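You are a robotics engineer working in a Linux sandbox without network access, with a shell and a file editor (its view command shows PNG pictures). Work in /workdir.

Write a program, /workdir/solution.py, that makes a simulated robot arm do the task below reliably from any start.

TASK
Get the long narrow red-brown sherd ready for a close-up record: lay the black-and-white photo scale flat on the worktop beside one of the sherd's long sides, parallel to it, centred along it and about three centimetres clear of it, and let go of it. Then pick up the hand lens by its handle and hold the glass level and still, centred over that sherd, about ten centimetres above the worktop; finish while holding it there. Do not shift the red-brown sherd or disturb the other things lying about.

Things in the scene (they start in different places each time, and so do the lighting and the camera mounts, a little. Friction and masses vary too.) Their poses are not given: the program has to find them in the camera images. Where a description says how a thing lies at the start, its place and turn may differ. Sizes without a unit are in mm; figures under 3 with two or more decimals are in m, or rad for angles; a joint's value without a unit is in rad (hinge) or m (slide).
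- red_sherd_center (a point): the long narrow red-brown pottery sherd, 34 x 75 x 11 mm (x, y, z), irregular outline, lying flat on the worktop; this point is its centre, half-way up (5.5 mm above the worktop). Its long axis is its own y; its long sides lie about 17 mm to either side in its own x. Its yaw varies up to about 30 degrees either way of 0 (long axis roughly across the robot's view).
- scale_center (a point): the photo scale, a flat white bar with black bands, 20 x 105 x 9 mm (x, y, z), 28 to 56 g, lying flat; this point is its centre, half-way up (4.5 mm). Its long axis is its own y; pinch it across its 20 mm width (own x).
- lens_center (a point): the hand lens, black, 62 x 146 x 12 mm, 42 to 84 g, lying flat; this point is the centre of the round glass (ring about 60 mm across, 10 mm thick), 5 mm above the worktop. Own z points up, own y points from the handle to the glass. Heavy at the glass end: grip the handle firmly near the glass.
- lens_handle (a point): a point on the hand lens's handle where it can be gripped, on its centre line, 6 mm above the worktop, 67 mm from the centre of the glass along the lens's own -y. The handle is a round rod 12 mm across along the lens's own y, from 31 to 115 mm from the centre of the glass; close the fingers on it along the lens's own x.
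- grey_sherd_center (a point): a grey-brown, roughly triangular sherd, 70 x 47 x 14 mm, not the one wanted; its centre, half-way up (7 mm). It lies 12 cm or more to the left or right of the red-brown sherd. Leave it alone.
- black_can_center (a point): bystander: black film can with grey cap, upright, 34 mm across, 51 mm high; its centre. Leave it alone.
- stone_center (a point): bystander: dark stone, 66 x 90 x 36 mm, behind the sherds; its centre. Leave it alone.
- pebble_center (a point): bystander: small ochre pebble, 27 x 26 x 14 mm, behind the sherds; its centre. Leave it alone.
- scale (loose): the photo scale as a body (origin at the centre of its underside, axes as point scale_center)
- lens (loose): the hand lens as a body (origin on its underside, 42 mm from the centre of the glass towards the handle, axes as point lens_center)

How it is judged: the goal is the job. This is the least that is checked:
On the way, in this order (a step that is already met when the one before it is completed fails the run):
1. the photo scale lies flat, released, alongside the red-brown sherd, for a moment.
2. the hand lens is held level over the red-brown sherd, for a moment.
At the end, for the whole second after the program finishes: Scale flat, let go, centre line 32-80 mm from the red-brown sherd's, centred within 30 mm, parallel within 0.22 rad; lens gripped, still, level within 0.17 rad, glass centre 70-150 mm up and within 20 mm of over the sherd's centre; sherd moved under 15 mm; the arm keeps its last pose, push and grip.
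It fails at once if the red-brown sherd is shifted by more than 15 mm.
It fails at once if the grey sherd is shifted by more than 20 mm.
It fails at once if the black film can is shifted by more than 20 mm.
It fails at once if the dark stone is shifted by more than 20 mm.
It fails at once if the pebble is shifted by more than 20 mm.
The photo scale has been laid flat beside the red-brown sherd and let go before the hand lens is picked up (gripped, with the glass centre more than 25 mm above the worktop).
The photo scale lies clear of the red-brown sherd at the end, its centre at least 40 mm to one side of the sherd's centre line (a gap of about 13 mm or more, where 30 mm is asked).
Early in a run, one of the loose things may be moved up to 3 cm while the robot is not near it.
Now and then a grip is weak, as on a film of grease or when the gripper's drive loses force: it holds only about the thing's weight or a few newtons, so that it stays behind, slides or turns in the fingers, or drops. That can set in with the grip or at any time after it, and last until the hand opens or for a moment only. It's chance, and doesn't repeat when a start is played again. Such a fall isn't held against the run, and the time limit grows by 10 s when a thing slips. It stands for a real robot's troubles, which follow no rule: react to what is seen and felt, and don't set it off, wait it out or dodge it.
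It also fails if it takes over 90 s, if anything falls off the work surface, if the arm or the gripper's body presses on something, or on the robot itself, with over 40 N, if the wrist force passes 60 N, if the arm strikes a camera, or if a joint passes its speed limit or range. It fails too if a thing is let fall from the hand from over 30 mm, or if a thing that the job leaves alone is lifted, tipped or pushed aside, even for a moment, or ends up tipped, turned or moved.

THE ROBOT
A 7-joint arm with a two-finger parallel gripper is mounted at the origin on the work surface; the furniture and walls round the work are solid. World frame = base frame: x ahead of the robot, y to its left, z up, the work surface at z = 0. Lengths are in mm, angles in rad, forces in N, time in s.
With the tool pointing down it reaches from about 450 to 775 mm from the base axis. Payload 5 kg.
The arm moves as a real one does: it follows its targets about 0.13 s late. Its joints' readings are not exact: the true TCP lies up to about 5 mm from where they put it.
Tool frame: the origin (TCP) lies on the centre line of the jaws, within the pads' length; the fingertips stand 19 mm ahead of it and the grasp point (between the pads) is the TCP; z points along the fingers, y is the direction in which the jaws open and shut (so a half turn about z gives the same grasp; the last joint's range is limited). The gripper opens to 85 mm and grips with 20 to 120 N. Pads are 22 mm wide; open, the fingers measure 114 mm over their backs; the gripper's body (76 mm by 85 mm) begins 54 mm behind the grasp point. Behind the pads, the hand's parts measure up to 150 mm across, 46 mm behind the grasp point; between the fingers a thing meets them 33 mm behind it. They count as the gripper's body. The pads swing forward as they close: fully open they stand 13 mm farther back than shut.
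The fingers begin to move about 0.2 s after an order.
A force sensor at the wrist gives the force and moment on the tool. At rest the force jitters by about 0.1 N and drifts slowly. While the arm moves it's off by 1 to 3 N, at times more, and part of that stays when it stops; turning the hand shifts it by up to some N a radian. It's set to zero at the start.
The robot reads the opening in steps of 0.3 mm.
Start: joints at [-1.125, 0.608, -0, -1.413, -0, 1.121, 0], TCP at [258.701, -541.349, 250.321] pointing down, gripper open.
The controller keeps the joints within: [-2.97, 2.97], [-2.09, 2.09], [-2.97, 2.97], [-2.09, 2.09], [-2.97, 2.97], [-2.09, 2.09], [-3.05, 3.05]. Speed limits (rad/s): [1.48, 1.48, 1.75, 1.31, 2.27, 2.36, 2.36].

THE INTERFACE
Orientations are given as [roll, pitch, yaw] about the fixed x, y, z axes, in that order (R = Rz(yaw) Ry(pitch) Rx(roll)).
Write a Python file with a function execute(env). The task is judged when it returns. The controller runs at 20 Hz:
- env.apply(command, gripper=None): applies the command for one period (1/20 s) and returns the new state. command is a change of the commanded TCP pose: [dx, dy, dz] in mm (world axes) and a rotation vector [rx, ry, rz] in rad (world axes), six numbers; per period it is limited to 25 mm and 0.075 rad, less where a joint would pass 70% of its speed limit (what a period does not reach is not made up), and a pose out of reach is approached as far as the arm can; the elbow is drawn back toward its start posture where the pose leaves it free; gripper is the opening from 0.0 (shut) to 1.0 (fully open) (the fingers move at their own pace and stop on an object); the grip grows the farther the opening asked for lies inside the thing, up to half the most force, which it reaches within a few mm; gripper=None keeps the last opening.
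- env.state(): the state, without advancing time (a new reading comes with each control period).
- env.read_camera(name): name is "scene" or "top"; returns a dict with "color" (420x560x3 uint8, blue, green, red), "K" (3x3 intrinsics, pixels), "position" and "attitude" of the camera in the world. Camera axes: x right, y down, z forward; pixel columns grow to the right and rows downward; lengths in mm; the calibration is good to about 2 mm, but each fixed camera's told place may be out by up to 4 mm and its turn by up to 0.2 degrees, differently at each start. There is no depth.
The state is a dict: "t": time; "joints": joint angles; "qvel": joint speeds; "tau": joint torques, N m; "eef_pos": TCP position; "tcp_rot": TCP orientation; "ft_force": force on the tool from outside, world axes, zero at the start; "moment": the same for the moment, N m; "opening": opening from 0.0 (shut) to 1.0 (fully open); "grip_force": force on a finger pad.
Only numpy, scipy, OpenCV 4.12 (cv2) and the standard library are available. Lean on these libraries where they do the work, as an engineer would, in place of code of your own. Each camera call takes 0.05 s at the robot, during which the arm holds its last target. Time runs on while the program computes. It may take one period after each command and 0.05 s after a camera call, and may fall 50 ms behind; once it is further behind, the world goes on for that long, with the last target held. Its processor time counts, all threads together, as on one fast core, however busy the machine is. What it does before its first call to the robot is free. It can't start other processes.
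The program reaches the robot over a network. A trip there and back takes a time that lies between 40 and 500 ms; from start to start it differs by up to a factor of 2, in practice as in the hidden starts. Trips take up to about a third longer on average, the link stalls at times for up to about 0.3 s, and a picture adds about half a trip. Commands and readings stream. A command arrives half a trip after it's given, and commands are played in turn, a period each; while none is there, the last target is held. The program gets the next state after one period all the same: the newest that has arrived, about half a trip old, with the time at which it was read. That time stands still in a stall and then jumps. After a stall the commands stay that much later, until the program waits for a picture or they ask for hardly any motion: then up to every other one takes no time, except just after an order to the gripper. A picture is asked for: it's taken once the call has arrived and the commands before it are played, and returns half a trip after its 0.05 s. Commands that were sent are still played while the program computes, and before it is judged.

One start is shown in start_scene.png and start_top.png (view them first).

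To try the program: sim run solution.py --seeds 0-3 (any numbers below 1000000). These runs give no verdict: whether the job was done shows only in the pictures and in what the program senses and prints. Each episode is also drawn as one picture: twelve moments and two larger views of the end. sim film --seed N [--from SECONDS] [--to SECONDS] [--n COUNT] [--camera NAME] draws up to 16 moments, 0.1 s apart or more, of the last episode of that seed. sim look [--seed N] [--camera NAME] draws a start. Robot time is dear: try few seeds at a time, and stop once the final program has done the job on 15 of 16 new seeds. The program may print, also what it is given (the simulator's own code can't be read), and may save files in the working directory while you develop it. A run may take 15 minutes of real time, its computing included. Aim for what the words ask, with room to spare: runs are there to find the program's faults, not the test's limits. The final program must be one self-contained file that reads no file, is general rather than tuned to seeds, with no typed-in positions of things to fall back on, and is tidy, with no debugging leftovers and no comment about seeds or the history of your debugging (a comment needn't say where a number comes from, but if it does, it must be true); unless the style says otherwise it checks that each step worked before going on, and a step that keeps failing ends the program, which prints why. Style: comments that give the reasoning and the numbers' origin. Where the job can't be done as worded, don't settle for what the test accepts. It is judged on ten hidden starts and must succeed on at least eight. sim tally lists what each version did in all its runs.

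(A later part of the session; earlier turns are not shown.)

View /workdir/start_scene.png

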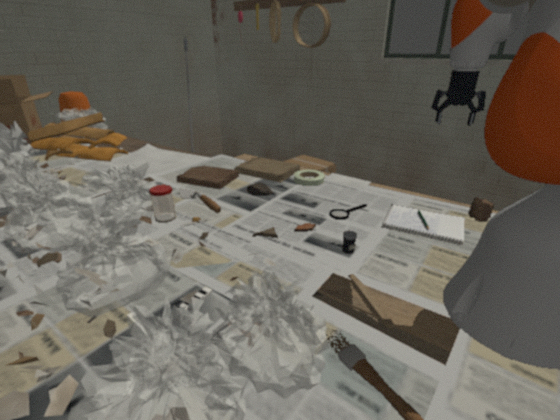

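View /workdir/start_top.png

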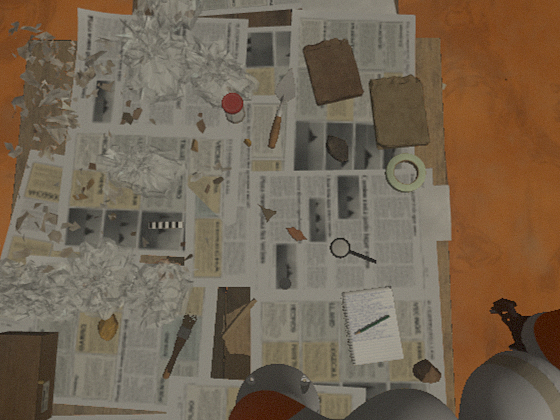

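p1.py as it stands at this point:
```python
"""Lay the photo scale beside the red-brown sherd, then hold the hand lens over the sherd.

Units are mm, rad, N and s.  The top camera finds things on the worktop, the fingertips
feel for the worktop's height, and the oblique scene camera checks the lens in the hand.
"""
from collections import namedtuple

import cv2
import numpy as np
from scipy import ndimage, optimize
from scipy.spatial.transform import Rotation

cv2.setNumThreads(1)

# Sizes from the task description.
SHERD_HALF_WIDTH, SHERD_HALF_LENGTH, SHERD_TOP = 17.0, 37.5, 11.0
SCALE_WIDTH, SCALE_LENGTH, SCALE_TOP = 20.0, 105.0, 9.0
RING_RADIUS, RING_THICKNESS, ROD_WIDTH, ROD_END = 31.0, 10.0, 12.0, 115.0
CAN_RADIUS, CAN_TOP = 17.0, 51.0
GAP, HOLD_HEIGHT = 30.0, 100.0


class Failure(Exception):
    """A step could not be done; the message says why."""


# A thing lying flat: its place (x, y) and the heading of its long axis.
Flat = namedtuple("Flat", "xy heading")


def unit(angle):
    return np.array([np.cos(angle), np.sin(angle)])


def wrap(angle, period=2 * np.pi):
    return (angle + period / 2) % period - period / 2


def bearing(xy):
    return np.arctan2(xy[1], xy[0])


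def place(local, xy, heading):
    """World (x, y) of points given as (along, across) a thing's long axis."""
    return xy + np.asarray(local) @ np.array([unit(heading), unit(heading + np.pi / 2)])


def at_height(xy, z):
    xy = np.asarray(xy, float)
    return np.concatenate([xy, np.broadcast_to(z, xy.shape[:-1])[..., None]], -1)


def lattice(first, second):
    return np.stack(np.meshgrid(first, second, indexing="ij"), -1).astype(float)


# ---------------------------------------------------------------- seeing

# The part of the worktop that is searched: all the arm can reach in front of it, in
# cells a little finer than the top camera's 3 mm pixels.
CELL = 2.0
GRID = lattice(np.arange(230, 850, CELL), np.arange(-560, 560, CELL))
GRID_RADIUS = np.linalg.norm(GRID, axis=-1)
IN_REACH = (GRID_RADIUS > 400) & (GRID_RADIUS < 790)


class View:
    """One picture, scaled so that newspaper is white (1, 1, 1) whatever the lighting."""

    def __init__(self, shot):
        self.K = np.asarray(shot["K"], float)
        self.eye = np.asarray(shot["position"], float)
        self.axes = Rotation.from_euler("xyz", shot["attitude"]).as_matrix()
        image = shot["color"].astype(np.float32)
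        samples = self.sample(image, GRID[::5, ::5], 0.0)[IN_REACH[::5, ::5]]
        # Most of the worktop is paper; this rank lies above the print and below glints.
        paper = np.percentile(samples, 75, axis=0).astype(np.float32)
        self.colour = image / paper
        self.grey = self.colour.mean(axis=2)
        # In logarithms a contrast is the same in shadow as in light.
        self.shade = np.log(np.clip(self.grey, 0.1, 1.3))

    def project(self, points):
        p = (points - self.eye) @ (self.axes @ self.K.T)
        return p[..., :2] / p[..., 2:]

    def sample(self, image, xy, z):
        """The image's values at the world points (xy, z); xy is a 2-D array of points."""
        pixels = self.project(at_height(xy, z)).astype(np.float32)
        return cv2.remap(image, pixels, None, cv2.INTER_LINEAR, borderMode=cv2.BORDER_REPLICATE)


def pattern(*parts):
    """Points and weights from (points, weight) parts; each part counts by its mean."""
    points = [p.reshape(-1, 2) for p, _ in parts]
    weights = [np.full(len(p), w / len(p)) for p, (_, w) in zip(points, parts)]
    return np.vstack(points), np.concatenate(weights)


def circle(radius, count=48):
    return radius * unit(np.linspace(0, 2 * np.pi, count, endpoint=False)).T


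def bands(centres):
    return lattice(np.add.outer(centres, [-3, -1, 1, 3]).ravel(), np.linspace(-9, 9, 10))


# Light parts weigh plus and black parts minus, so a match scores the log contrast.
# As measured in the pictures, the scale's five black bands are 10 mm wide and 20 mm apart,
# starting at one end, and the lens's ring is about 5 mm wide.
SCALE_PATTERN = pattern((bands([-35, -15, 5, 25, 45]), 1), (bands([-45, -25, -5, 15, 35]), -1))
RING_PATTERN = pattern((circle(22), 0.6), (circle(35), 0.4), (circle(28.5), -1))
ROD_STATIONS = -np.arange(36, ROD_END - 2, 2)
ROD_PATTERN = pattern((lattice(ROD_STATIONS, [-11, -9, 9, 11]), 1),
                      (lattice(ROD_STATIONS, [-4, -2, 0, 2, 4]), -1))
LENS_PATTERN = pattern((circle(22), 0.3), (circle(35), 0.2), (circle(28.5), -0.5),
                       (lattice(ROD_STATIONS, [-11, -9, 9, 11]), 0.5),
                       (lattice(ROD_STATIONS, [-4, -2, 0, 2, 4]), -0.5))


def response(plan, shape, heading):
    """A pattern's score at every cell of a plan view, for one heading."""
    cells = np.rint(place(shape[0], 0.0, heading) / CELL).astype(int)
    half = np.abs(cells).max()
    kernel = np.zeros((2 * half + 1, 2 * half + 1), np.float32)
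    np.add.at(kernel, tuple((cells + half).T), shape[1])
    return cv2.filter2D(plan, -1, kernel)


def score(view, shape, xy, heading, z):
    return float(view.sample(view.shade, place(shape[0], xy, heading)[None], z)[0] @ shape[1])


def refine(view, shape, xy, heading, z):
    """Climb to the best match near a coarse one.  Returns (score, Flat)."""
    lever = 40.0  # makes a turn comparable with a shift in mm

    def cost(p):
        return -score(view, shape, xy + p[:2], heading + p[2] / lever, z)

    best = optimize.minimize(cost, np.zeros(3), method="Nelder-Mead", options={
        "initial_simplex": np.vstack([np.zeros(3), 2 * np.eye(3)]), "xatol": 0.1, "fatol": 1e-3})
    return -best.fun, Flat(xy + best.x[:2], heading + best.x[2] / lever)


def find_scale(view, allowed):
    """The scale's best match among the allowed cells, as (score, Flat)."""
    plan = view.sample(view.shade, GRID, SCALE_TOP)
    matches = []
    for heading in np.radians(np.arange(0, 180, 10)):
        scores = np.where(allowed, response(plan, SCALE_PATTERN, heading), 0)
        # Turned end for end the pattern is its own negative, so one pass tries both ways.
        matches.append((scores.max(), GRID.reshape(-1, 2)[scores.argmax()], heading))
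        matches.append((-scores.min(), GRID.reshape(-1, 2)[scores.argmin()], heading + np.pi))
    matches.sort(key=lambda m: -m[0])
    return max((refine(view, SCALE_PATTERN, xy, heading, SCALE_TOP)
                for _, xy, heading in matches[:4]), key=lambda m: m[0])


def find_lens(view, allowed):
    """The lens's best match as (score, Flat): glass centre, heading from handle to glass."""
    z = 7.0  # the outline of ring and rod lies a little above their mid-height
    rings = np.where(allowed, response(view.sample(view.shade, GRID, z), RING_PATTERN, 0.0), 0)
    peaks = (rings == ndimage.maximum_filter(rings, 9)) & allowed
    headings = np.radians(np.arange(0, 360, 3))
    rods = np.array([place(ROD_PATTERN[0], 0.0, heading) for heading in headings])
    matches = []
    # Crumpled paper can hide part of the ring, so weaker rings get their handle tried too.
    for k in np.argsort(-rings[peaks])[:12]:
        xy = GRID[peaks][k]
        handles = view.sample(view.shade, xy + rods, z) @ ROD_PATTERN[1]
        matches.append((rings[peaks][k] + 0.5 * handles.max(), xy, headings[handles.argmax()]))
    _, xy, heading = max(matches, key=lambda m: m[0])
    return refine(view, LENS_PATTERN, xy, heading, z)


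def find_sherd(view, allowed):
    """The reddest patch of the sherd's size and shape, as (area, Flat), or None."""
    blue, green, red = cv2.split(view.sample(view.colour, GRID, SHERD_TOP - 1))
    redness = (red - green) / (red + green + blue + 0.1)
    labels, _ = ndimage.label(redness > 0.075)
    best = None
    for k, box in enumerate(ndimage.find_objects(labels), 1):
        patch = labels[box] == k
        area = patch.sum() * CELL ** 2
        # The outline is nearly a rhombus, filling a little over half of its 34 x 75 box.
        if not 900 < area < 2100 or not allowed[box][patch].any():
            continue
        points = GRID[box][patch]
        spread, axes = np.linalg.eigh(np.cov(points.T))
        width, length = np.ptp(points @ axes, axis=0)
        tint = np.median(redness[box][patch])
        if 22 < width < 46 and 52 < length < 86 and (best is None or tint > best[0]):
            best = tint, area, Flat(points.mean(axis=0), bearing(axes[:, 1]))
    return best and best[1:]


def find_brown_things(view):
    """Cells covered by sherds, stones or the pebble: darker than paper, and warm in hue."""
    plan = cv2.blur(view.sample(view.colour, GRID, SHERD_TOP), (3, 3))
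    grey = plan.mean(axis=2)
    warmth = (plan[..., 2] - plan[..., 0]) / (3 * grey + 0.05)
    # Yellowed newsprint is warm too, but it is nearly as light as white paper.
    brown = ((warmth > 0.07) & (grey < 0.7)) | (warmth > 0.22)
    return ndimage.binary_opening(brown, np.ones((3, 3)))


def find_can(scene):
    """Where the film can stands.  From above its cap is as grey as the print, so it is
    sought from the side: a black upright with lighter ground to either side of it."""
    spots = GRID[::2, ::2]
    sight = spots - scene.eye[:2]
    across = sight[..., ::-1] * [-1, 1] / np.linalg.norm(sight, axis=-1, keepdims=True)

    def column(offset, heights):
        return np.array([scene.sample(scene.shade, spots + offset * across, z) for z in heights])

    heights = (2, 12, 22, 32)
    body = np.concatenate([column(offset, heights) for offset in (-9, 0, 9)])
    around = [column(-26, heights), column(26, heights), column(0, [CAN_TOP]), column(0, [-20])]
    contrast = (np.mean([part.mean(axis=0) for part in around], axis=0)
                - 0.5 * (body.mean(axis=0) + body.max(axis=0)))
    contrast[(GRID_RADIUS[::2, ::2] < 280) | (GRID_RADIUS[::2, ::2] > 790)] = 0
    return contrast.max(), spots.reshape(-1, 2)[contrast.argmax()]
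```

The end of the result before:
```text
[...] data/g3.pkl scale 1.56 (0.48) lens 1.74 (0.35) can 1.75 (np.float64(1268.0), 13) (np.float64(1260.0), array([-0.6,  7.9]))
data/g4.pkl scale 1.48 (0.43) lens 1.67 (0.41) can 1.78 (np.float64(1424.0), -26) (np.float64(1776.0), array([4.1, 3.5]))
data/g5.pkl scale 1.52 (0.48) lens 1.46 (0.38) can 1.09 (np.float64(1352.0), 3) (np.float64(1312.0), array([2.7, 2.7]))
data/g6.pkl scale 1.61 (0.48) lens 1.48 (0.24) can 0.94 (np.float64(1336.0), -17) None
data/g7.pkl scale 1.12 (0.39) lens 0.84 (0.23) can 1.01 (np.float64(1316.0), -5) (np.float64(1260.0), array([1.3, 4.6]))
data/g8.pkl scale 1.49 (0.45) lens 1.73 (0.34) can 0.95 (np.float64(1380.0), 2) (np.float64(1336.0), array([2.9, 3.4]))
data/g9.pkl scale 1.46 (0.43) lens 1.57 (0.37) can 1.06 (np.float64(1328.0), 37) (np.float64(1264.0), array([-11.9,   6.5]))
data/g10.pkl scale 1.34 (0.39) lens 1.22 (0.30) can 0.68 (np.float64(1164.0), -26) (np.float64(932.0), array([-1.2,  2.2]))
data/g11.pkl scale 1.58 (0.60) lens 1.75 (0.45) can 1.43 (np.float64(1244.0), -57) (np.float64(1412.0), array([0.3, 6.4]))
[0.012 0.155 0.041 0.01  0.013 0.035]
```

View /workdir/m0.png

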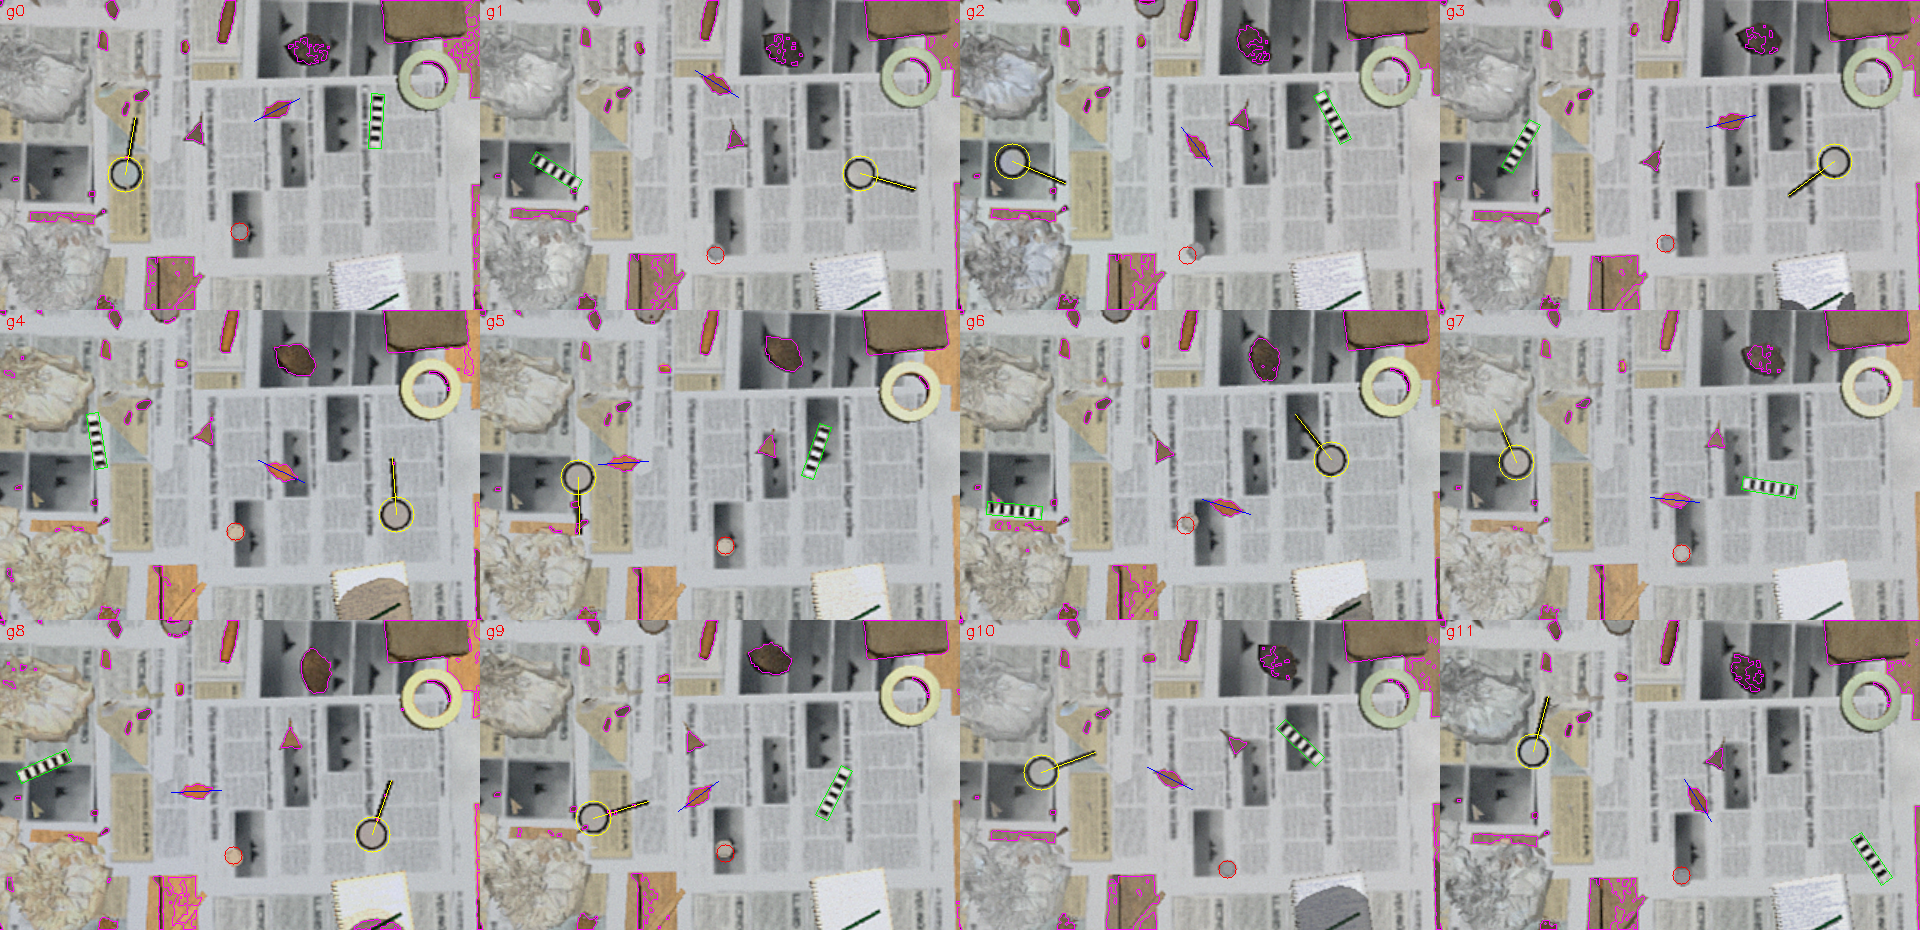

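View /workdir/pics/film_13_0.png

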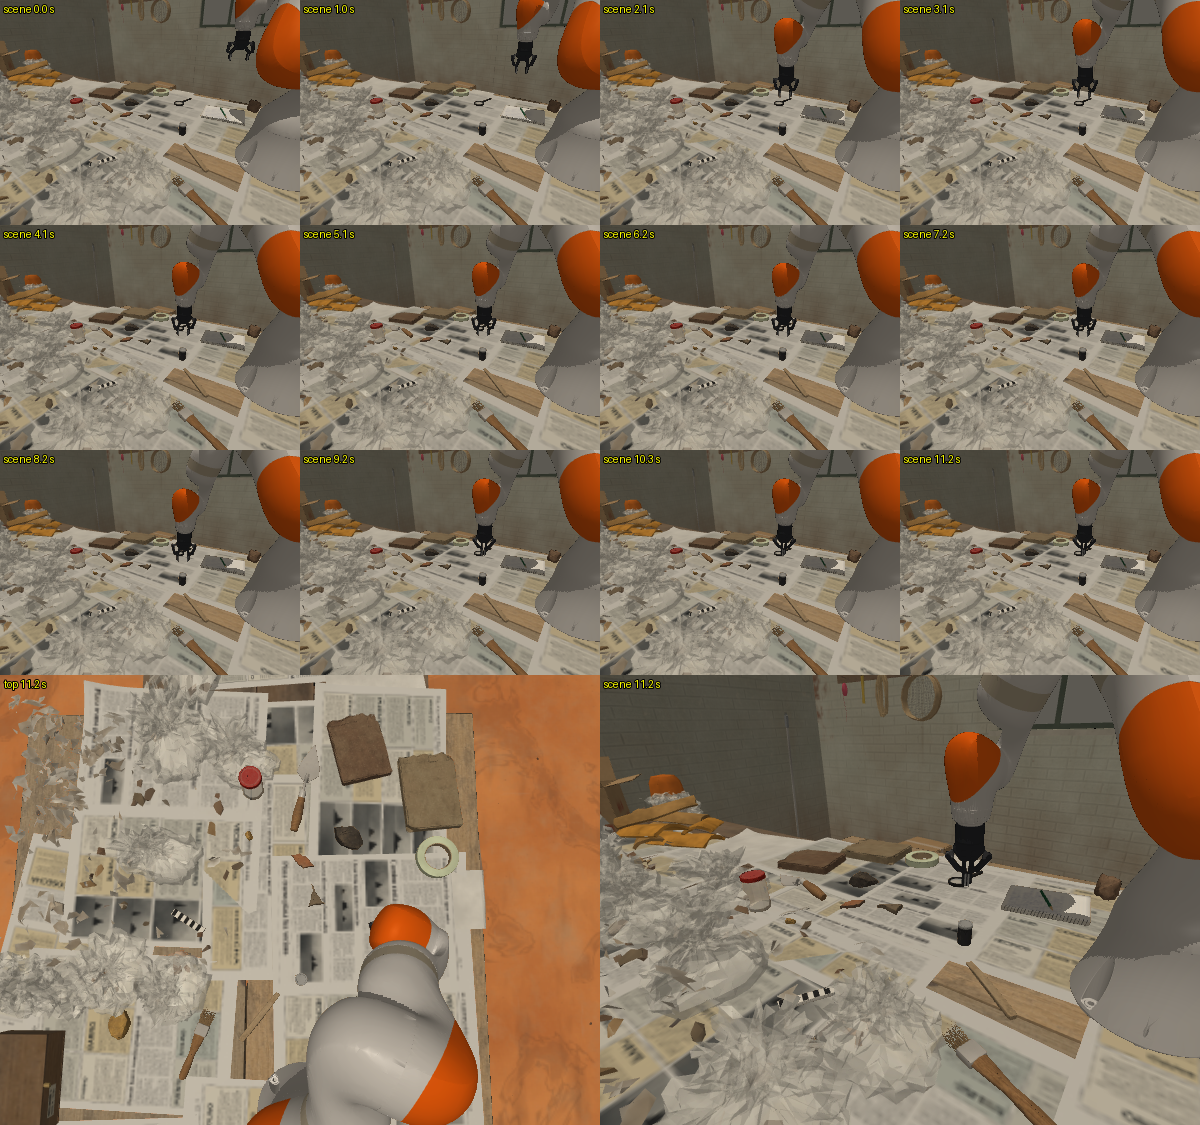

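```bash
cd /workdir; python3 - <<'E'
s=open('p1.py').read()
a=s.index('    plan = cv2.blur(view.sample(view.colour'); b=s.index('def find_can')
s=s[:a]+'''    plan = view.sample(view.colour, GRID, SHERD_TOP)
    brown = np.zeros(IN_REACH.shape, bool)
    # A light blur keeps the sherds' thin tips; the dark stone's faint hue needs a heavy one.
    for blur, least_warmth, lightest in ((3, 0.06, 0.72), (7, 0.035, 0.35)):
        smooth = cv2.blur(plan, (blur, blur))
        grey = smooth.mean(axis=2)
        warmth = (smooth[..., 2] - smooth[..., 0]) / (3 * grey + 0.05)
        # Yellowed newsprint is warm too, but it is nearly as light as white paper.
        brown |= ((warmth > least_warmth) & (grey < lightest)) | (warmth > 0.22)
    labels, _ = ndimage.label(brown)
    # Specks under half the pebble's size are colour noise.
    return brown & (np.bincount(labels.ravel())[labels] * CELL ** 2 > 200)


'''+s[b:]
open('p1.py','w').write(s)
E
cat > p2.py <<'E'


def find_held_ring(scene, empty, rod, heading, reach):
    return None
E
cat > p3.py <<'E'


# ---------------------------------------------------------------- moving

PERIOD = 0.05
FULL_OPENING = 85.0
# Link lengths of this arm (an LBR iiwa 14); they reproduce the stated start pose.
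SHOULDER_HEIGHT, UPPER_ARM, FOREARM, WRIST_TO_TCP = 360.0, 420.0, 400.0, 280.3
# With the tool down, the elbow's limit of 2.09 rad allows about 412 mm from the base axis.
NEAREST, FARTHEST = 425.0, 765.0
MOST_TWIST = 2.85  # the last joint's range of 3.05 rad, less a margin
# The controller cuts commands short at 70 % of a joint's speed limit, so plan with 58 %.
# Order: base, shoulder, elbow, wrist pitch, wrist twist.
JOINT_SPEEDS = 0.58 * np.array([1.48, 1.48, 1.31, 2.36, 2.36])


def fingertip_lead(opening):
    """How far the fingertips stand below the TCP.  The pads swing on links; these sizes
    give the stated 19 mm when shut and 13 to 14 mm less when fully open."""
    return 19.0 - 57.0 + np.sqrt(57.0 ** 2 - (opening / 2 - 5.0) ** 2)


def arm_angles(radius, z):
    """Shoulder angle from upright and elbow bend, with the tool pointing down."""
    rise = z + WRIST_TO_TCP - SHOULDER_HEIGHT
    cosine = (radius ** 2 + rise ** 2 - UPPER_ARM ** 2 - FOREARM ** 2) / (2 * UPPER_ARM * FOREARM)
    bend = np.arccos(np.clip(cosine, -1, 1))
    lift = np.arctan2(FOREARM * np.sin(bend), UPPER_ARM + FOREARM * np.cos(bend))
    return np.arctan2(radius, rise) - lift, bend


def clear_of_arm(points, tcp, eye):
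    """How far worktop points lie outside the patch that the arm hides from a camera above."""
    lean, _ = arm_angles(np.hypot(*tcp[:2]), tcp[2])
    elbow = at_height(UPPER_ARM * np.sin(lean) * unit(bearing(tcp)),
                      SHOULDER_HEIGHT + UPPER_ARM * np.cos(lean))
    # A chain of balls (x, y, z, radius) as thick as the links look in the pictures.
    joints = np.array([[0, 0, SHOULDER_HEIGHT, 110], [*elbow, 120],
                       [*tcp[:2], tcp[2] + WRIST_TO_TCP, 78], [*tcp, 50]])
    balls = np.vstack([np.linspace(a, b, 7) for a, b in zip(joints, joints[1:])])
    grow = eye[2] / (eye[2] - balls[:, 2])
    centres = eye[:2] + (balls[:, :2] - eye[:2]) * grow[:, None]
    gaps = distance.cdist(points.reshape(-1, 2), centres) - balls[:, 3] * grow
    return gaps.min(axis=1).reshape(points.shape[:-1])


def sweep(start, end, bulge, fraction):
    """Points (x, y) on a swing round the base, bowed outward by `bulge` half-way."""
    radius = np.interp(fraction, [0, 1], [np.hypot(*start), np.hypot(*end)])
    angle = np.interp(fraction, [0, 1], [bearing(start), bearing(end)])
    return ((radius + bulge * np.sin(np.pi * fraction)) * unit(angle)).T


class Arm:
    """Tool-down motion.  The yaw is the heading of the tool's x, so the jaws close across it."""

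    def __init__(self, env):
        self.env = env
        self.state = env.state()
        self.goal = np.array(self.state["eef_pos"], float)  # sum of all commands sent
        self.yaw = float(self.state["tcp_rot"][2])

    @property
    def opening(self):
        return self.state["opening"] * FULL_OPENING

    def step(self, goal, yaw, opening=None):
        command = [*(goal - self.goal), 0.0, 0.0, yaw - self.yaw]
        self.state = self.env.apply(command, None if opening is None else opening / FULL_OPENING)
        self.goal, self.yaw = np.array(goal, float), yaw

    def hold(self, opening=None):
        self.step(self.goal, self.yaw, opening)

    def yaws_for(self, xy, heading, period=np.pi):
        """Tool yaws along `heading` that the last joint allows at xy, least turning first."""
        twist = self.yaw - bearing(self.goal)
        twists = wrap(heading - bearing(xy), period) + period * np.arange(-1, 2)
        twists = sorted(twists[np.abs(twists) < MOST_TWIST], key=lambda t: abs(t - twist))
        return [t + bearing(xy) for t in twists]

    def move(self, xy=None, z=None, yaw=None, speed=400.0, bulge=0.0, abort=None):
        """Send a smooth move, without waiting for the arm.  False if `abort` cut it short."""
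        start, start_yaw = self.goal, self.yaw
        xy = start[:2] if xy is None else xy
        z = start[2] if z is None else z
        if yaw is None:
            yaw = start_yaw + bearing(xy) - bearing(start)

        def poses(fraction):
            return (at_height(sweep(start[:2], xy, bulge, fraction),
                              start[2] + fraction * (z - start[2])),
                    start_yaw + fraction * (yaw - start_yaw))

        # Time each piece of the path by whichever limit binds there.
        fractions = np.linspace(0, 1, 41)
        points, yaws = poses(fractions)
        base = bearing(points.T)
        lean, bend = arm_angles(np.hypot(*points.T[:2]), points[:, 2])
        joints = np.column_stack([base, lean, bend, lean + bend, yaws - base])
        times = np.max([(np.abs(np.diff(joints, axis=0)) / JOINT_SPEEDS).max(axis=1),
                        np.linalg.norm(np.diff(points, axis=0), axis=1) / speed,
                        np.abs(np.diff(yaws)) / 1.3,  # the controller allows 1.5 rad/s
                        np.full(40, 1e-4)], axis=0)
        clock = np.concatenate([[0], np.cumsum(times)])
        # A constant pace smoothed over 0.4 s starts and stops gently.
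        pace = np.convolve(np.ones(int(np.ceil(clock[-1] / PERIOD))), np.hanning(10)[1:-1])
        progress = np.interp(np.cumsum(pace) / pace.sum() * clock[-1], clock, fractions)
        for point, turn in zip(*poses(progress)):
            self.step(point, turn)
            if abort and abort():
                return False
        return True

    def settle(self):
        """Wait until the readings show the arm at rest on its goal."""
        for _ in range(3):
            # The longest trip, a stall and the arm's lag together stay under 2 s.
            for _ in range(int(2 / PERIOD)):
                self.hold()
                shift = self.goal - self.state["eef_pos"]
                turn = (Rotation.from_euler("xyz", [np.pi, 0, self.yaw])
                        * Rotation.from_euler("xyz", self.state["tcp_rot"]).inv()).as_rotvec()
                if np.linalg.norm(shift) < 0.4 and np.linalg.norm(turn) < 0.005:
                    return
            # The controller does not make up what it cut short, so send the remainder.
            for _ in range(20):
                self.state = self.env.apply([*(shift / 20), *(turn / 20)])
        raise Failure(f"the arm does not reach {self.goal.round()}")

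    def set_jaws(self, opening):
        """Order an opening and wait until the fingers reach it or stop on something."""
        readings = []
        for _ in range(int(3 / PERIOD)):
            self.hold(opening)
            readings.append((self.state["t"], self.opening))
            recent = [o for t, o in readings if t > self.state["t"] - 0.2]
            started = abs(self.opening - readings[0][1]) > 2
            if abs(self.opening - opening) < 1 or (
                    started and len(recent) > 2 and np.ptp(recent) < 0.7):
                return

    def feel_down(self, lowest):
        """Creep down until something pushes back.  Returns the TCP height there, or None.

        Contact with the worktop measured about 40 N per mm, and the news of it comes a
        round trip late.  So the goal never leads the last reading by more than 0.6 mm:
        whatever the link does, the push stays near 25 N."""
        self.settle()
        resting = []
        for _ in range(4):
            self.hold()
            resting.append(self.state["ft_force"][2])
        for _ in range(int(20 / PERIOD)):
            height = self.state["eef_pos"][2]
            if self.state["ft_force"][2] - np.mean(resting) > 2.5:
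                self.step(at_height(self.goal[:2], height), self.yaw)
                return height
            if height < lowest:
                break
            self.step(at_height(self.goal[:2], max(height - 0.6, self.goal[2] - 0.15)), self.yaw)
        return None


# ---------------------------------------------------------------- the job

TRAVEL_HEIGHT = 90.0  # TCP height at which fingertips and scale pass 15 mm over the film can
TIP_CLEARANCE = 1.2  # under the shut fingertips, so that they grip low but do not scrape
LENS_REACH = 50.0  # glass centre to grip: the ring, half a pad and 8 mm for error
ATTEMPTS = 4


def outline(length, width, centre=0.0):
    """Points filling a rectangle, as (along, across)."""
    return lattice(centre + np.linspace(-length / 2, length / 2, int(length / 4) + 2),
                   np.linspace(-width / 2, width / 2, int(width / 4) + 2)).reshape(-1, 2)


SCALE_OUTLINE = outline(SCALE_LENGTH, SCALE_WIDTH)
SHERD_OUTLINE = outline(2 * SHERD_HALF_LENGTH, 2 * SHERD_HALF_WIDTH)
LENS_OUTLINE = np.vstack([circle(RING_RADIUS), outline(
    ROD_END - RING_RADIUS, ROD_WIDTH, -(ROD_END + RING_RADIUS) / 2)])


def finger_outline(opening):
    """The patch the fingers come down on: 22 mm pads, (114 - 85) mm wider than the opening."""
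    return outline(22, opening + 29)


# The knuckles spread wider than the fingers, but only the film can stands tall enough
# to meet them.
KNUCKLE_OUTLINE = outline(40, 110)


class Job:
    def __init__(self, env):
        self.env = env
        self.arm = Arm(env)
        self.worktop = None  # the z reading of the worktop, once it has been felt

        # The arm starts out to one side, so the first pictures show everything.
        top = View(env.read_camera("top"))
        self.empty_scene = View(env.read_camera("scene"))
        self.eye = top.eye
        self.sherd = self.scale = self.lens = None
        self.locate(top)
        found = find_sherd(top, IN_REACH)
        if not found:
            raise Failure("the red-brown sherd is not to be seen")
        self.sherd = found[1]
        brown = GRID[find_brown_things(top)]
        # Black-and-white edges show colour fringes; those are not bystanders.
        own = np.vstack([place(SCALE_OUTLINE, *self.scale), place(LENS_OUTLINE, *self.lens)])
        brown = brown[KDTree(own).query(brown)[0] > 6]
        self.can = find_can(self.empty_scene)[1]
        self.bystanders = KDTree(np.vstack([brown, self.can + circle(CAN_RADIUS)]))

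    # ---- looking

    def locate(self, top):
        """Update the scale and the lens from a top picture."""
        visible = IN_REACH.copy()
        visible[IN_REACH] = clear_of_arm(GRID[IN_REACH], self.arm.goal, self.eye) > 0
        scale_score, scale = find_scale(top, visible)
        lens_score, lens = find_lens(top, visible)
        self.scale, self.lens = scale, lens
        print("  t %.1f seen" % self.arm.state["t"], round(scale_score, 2), scale, round(lens_score, 2), lens)

    def look(self, near, points):
        """Stand as close to `near` as leaves `points` in the top camera's sight, and look."""
        arm = self.arm
        spots = near + np.vstack([[[0, 0]]] + [circle(r, 24) for r in range(25, 600, 25)])
        radii = np.linalg.norm(spots, axis=1)
        spots = spots[(radii > NEAREST + 15) & (radii < FARTHEST - 30) & (spots[:, 0] > 200)]
        spot = next((s for s in spots if clear_of_arm(
            points[::5], at_height(s, TRAVEL_HEIGHT), self.eye).min() > 12), None)
        return spot

    def room(self, local, xy, heading, other):
        """The least distance from an outline to any bystander or to the `other` points."""
        points = place(local, xy, heading)
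        return min(self.bystanders.query(points)[0].min(), distance.cdist(points, other).min(),
                   np.linalg.norm(place(KNUCKLE_OUTLINE, xy, heading) - self.can, axis=1).min()
                   - CAN_RADIUS)
E
cat > draft.py <<'E'


def execute(env):
    import pickle,os
    j=Job(env); arm=j.arm; rec={'start':env.read_camera('scene'),'top0':env.read_camera('top'),'shots':[]}
    arm.hold(50)
    def touch(op):
        arm.move(z=fingertip_lead(op)+5.5,speed=150); t=arm.state['t']; z=arm.feel_down(fingertip_lead(op)-7)
        print('touch',arm.goal[:2].round(),round(np.hypot(*arm.goal[:2])),op,round(z-fingertip_lead(op),2),'dt',round(arm.state['t']-t,1)); return z-fingertip_lead(op)
    spot=j.look(j.lens.xy,place(LENS_OUTLINE,*j.lens))
    g=place([-LENS_REACH,0],*j.lens)
    arm.move(spot,TRAVEL_HEIGHT,arm.yaws_for(g,j.lens.heading)[0]); arm.settle()
    rec['top1']=env.read_camera('top'); rec['tcp1']=arm.goal; j.locate(View(rec['top1']))
    g=place([-LENS_REACH,0],*j.lens); y=arm.yaws_for(g,j.lens.heading)[0]
    arm.move(g,yaw=y); 
    w=touch(50); arm.move(z=arm.goal[2]+8); arm.set_jaws(30); w2=touch(30)
    arm.move(z=w2+19+TIP_CLEARANCE); arm.settle(); arm.set_jaws(0)
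    print('grip',arm.opening,arm.state['grip_force'],arm.state['ft_force'],arm.state['t'])
    off=j.lens.heading-y; z0=arm.goal[2]
    def shot(tag):
        arm.settle(); s=env.read_camera('scene'); arm.hold()
        rec['shots'].append(dict(s=s,rod=at_height(arm.goal[:2],arm.goal[2]-z0+6),h=arm.yaw+off,tag=tag))
        print(tag,arm.state['t'],arm.opening,arm.state['grip_force'],arm.state['ft_force'].round(2),arm.state['moment'].round(3))
    arm.move(z=z0+100,speed=150); shot('lift')
    a=bearing(j.sherd.xy-j.empty_scene.eye[:2])-np.pi/2
    tgt=j.sherd.xy-LENS_REACH*unit(a)
    ys=arm.yaws_for(tgt,a-off,2*np.pi)
    if not ys: a+=np.pi; tgt=j.sherd.xy-LENS_REACH*unit(a); ys=arm.yaws_for(tgt,a-off,2*np.pi)
    arm.move(yaw=arm.yaws_for(g,a-off,2*np.pi)[0]); shot('turn')
    arm.move(tgt,yaw=ys[0],speed=250); shot('hold')
    pickle.dump(rec,open('/workdir/data/h%d.pkl'%int(j.sherd.xy[0]),'wb'))
E
sed -i 's/^from scipy.spatial.transform/from scipy.spatial import KDTree, distance\n&/' p1.py
cat p1.py p2.py p3.py draft.py > dev.py; sim run dev.py --seeds 0-3; python3 t1.py data/g{0..11}.pkl >/dev/null
```

View /workdir/m0.png

```text
seed 0: ran (23.18 s, 0.51 s of it while the program computed)
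  peaks (forces smoothed over 0.04 s; joint_speed as a share of its limit): {'wrist_N': 14.14, 'joint_speed': 0.55}
  printed:
      t 0.0 seen 1.49 Flat(xy=array([505.32485569, 326.59371732]), heading=np.float64(4.1527716401815)) 1.78 Flat(xy=array([ 501.74369196, -281.04826361]), heading=np.float64(1.287033734075671))
      t 3.3 seen 1.48 Flat(xy=array([505.27531555, 326.54848515]), heading=np.float64(4.145056535036509)) 1.78 Flat(xy=array([ 501.71130626, -281.03643837]), heading=np.float64(1.2875575808302366))
    touch [ 488. -329.] 588 50 3.16 dt 2.5
    touch [ 488. -329.] 588 30 3.01 dt 2.5
    grip 9.16387587822014 58.63685667514801 [0.32259838 0.31681098 5.75692019] 13.5167
    lift 15.3833 0.0 0.0 [ 0.41 -0.48 -0.29] [-0.019 -0.006 -0.007]
    turn 18.6583 0.0 0.0 [-1.37 -1.34 -0.56] [-0.034  0.045  0.015]
    hold 21.6833 0.0 0.0 [-1.63 -1.06 -0.03] [-0.014  0.053  0.015]
seed 1: ran (23.89 s, 0.5 s of it while the program computed)
  peaks (forces smoothed over 0.04 s; joint_speed as a share of its limit): {'wrist_N': 13.36, 'joint_speed': 0.46}
  printed:
      t 0.0 seen 1.56 Flat(xy=array([ 606.71898506, -273.96672281]), heading=np.float64(3.0794930139180683)) 1.67 Flat(xy=array([500.54308267, 227.55519991]), heading=np.float64(2.965054287382157))
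      t 5.3 seen 1.61 Flat(xy=array([ 598.07128431, -292.33999012]), heading=np.float64(3.0704607339329644)) 1.68 Flat(xy=array([500.50437108, 227.48101185]), heading=np.float64(2.967285677704088))
    touch [550. 219.] 592 50 3.22 dt 2.8
    touch [550. 219.] 592 30 3.04 dt 2.7
    grip 9.16387587822014 58.65882217884064 [-0.69492304  0.52147069  5.74512965] 15.875
    lift 17.85 9.16387587822014 58.56538474559784 [ 0.72  0.88 -0.92] [ 0.027 -0.025  0.009]
    turn 19.8333 9.16387587822014 58.56750190258026 [ 0.52  1.32 -1.18] [ 0.029 -0.029  0.012]
    hold 22.3417 9.16387587822014 58.57702910900116 [ 0.28  1.72 -0.68] [ 0.025 -0.019  0.031]
seed 2: stopped at 19.94 s: the program stopped with an error, or used up its computing time (19.94 s, 0.48 s of it while the program computed)
  peaks (forces smoothed over 0.04 s; joint_speed as a share of its limit): {'wrist_N': 16.16, 'joint_speed': 0.42}
  printed:
    Traceback (most recent call last):
      File "/workdir/dev.py", line 508, in execute
        arm.move(yaw=arm.yaws_for(g,a-off,2*np.pi)[0]); shot('turn')
                     ~~~~~~~~~~~~~~~~~~~~~~~~~~~~~^^^
    IndexError: list index out of range
      t 0.0 seen 1.56 Flat(xy=array([ 614.05987446, -265.75077639]), heading=np.float64(0.5079600033841439)) 1.56 Flat(xy=array([525.38562689, 374.0390248 ]), heading=np.float64(1.1843006526793503))
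      t 6.1 seen 1.56 Flat(xy=array([ 614.17059611, -265.86023105]), heading=np.float64(0.5087288082161953)) 1.56 Flat(xy=array([534.68461703, 401.18252745]), heading=np.float64(1.1804369968583979))
    touch [516. 355.] 626 50 3.36 dt 3.1
    touch [516. 355.] 626 30 3.18 dt 3.0
    grip 9.16387587822014 58.193843364715576 [-0.84805217 -0.35381202  4.89457537] 17.6417
    lift 19.8 9.16387587822014 58.09415638446808 [-0.36  0.49 -0.9 ] [-0.015 -0.004  0.003]
seed 3: ran (23.87 s, 0.51 s of it while the program computed)
  peaks (forces smoothed over 0.04 s; joint_speed as a share of its limit): {'wrist_N': 15.0, 'joint_speed': 0.49}
  printed:
      t 0.0 seen 1.56 Flat(xy=array([556.61116231, 317.4573296 ]), heading=np.float64(5.746806945474597)) 1.74 Flat(xy=array([ 525.12656618, -310.79923816]), heading=np.float64(5.345503188130879))
      t 3.7 seen 1.55 Flat(xy=array([556.64983257, 317.59232555]), heading=np.float64(5.744014699261455)) 1.75 Flat(xy=array([ 525.19039897, -310.68796741]), heading=np.float64(5.345413095322857))
    touch [ 496. -270.] 565 50 3.04 dt 3.1
    touch [ 496. -270.] 565 30 2.88 dt 2.9
    grip 9.16387587822014 58.027780652046204 [-0.94036998  0.47202909  6.60486142] 15.125
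    lift 17.3083 9.16387587822014 57.879377603530884 [-0.38 -0.08 -1.46] [ 0.029  0.03  -0.001]
    turn 19.875 9.16387587822014 57.89211630821228 [ 0.19 -0.6  -1.13] [ 0.006 -0.029 -0.001]
    hold 22.2667 9.16387587822014 57.88837194442749 [ 0.09 -0.34 -0.9 ] [ 0.006 -0.03   0.009]
seed 0 drawn, picture: /workdir/pics/film_17_0.png
seed 1 drawn, picture: /workdir/pics/film_17_1.png
seed 2 drawn, picture: /workdir/pics/film_17_2.png
seed 3 drawn, picture: /workdir/pics/film_17_3.png
4 run
```

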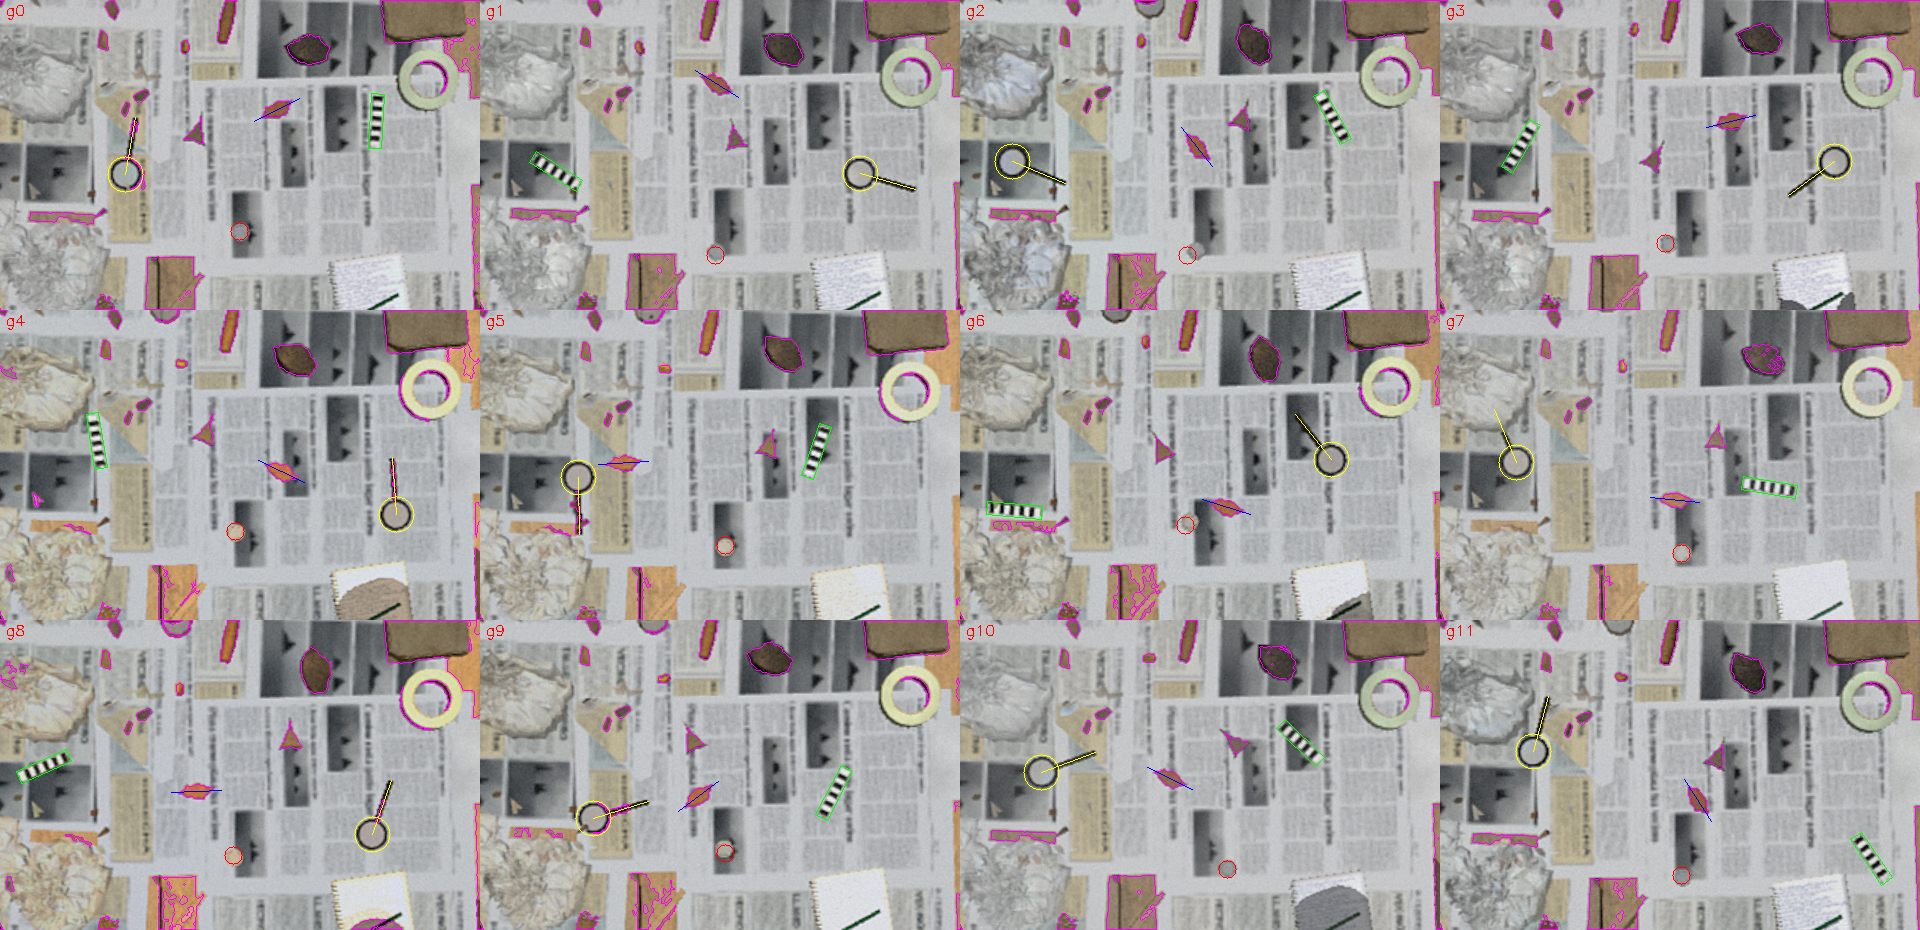

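```bash
cd /workdir; sim film --seed 0 --from 12.8 --to 15.2 --n 12; cat p1.py p2.py p3.py > lib.py; cat > t2.py <<'E'
from lib import *
import pickle,glob
rows=[];tops=[]
for f in sorted(glob.glob('data/h*.pkl')):
    r=pickle.load(open(f,'rb')); row=[]
    for s in r['shots']:
        v=View(s['s']); c=s['rod']+at_height(50*unit(s['h']),0); u=np.rint(v.project(c)).astype(int)
        im=cv2.resize(s['s']['color'][u[1]-35:u[1]+35,u[0]-40:u[0]+40],None,fx=6,fy=6,interpolation=cv2.INTER_NEAREST)
        for p in v.project(c+at_height(circle(28.5,24),0)): cv2.circle(im,tuple(((p-u+[40.5,35.5])*6).astype(int).tolist()),1,(0,255,0))
        row.append(im)
    v=View(r['top1']); im=np.clip(v.sample(v.colour,GRID,8)*150,0,255).astype('u1'); m=clear_of_arm(GRID,r['tcp1'],v.eye)>0; im[m^ndimage.binary_erosion(m)]=(0,170,0)
    row.append(cv2.resize(im[::-1,::-1],(560,420)))
    rows.append(np.hstack(row))
cv2.imwrite('m0.png',cv2.convertScaleAbs(np.vstack(rows),alpha=1.3))
E
python3 t2.py
```

View /workdir/m0.png

```text
picture: /workdir/pics/part_0_0.png
```

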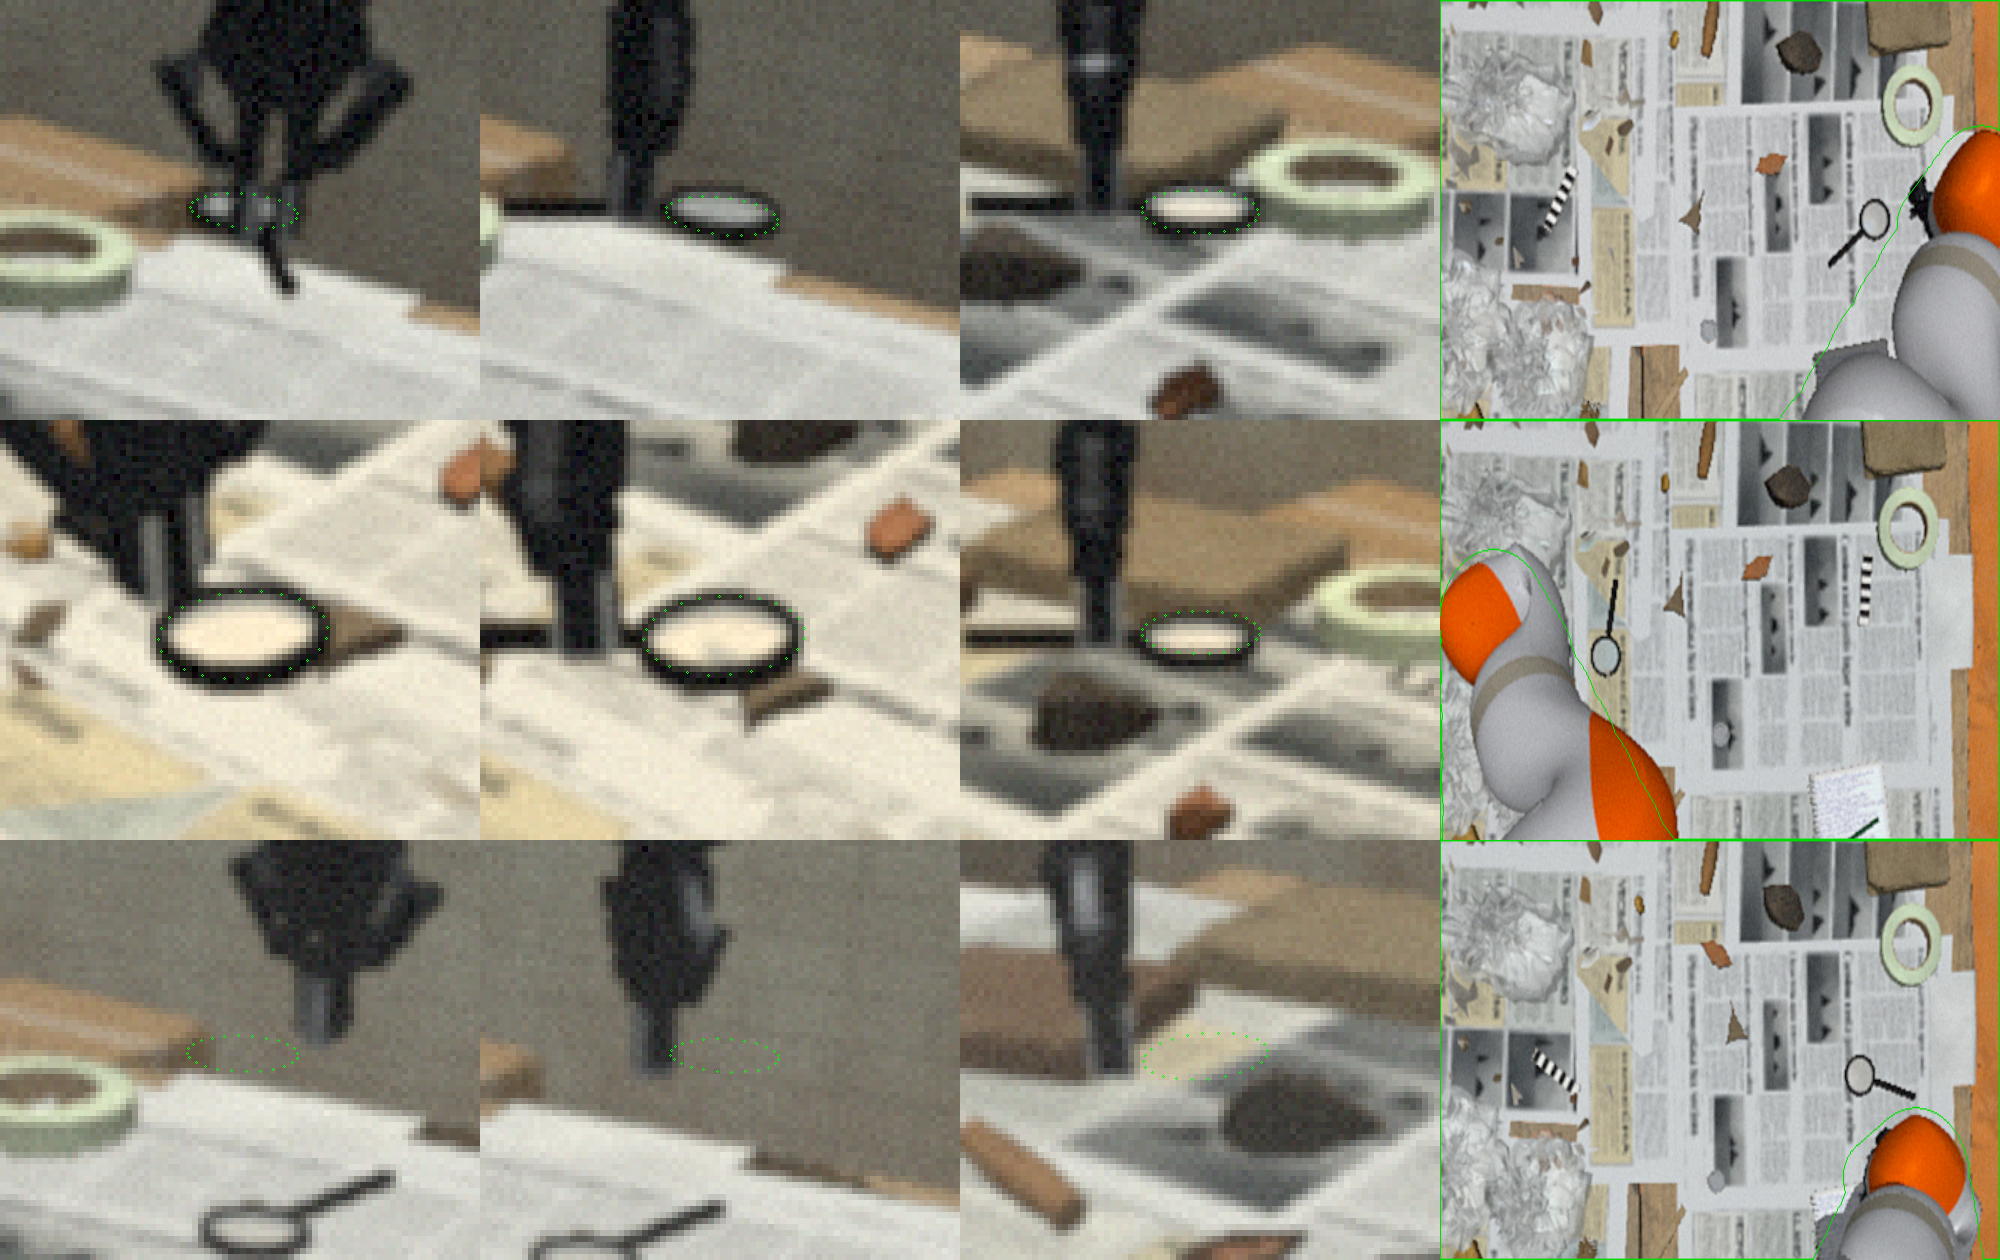

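View /workdir/pics/part_0_0.png

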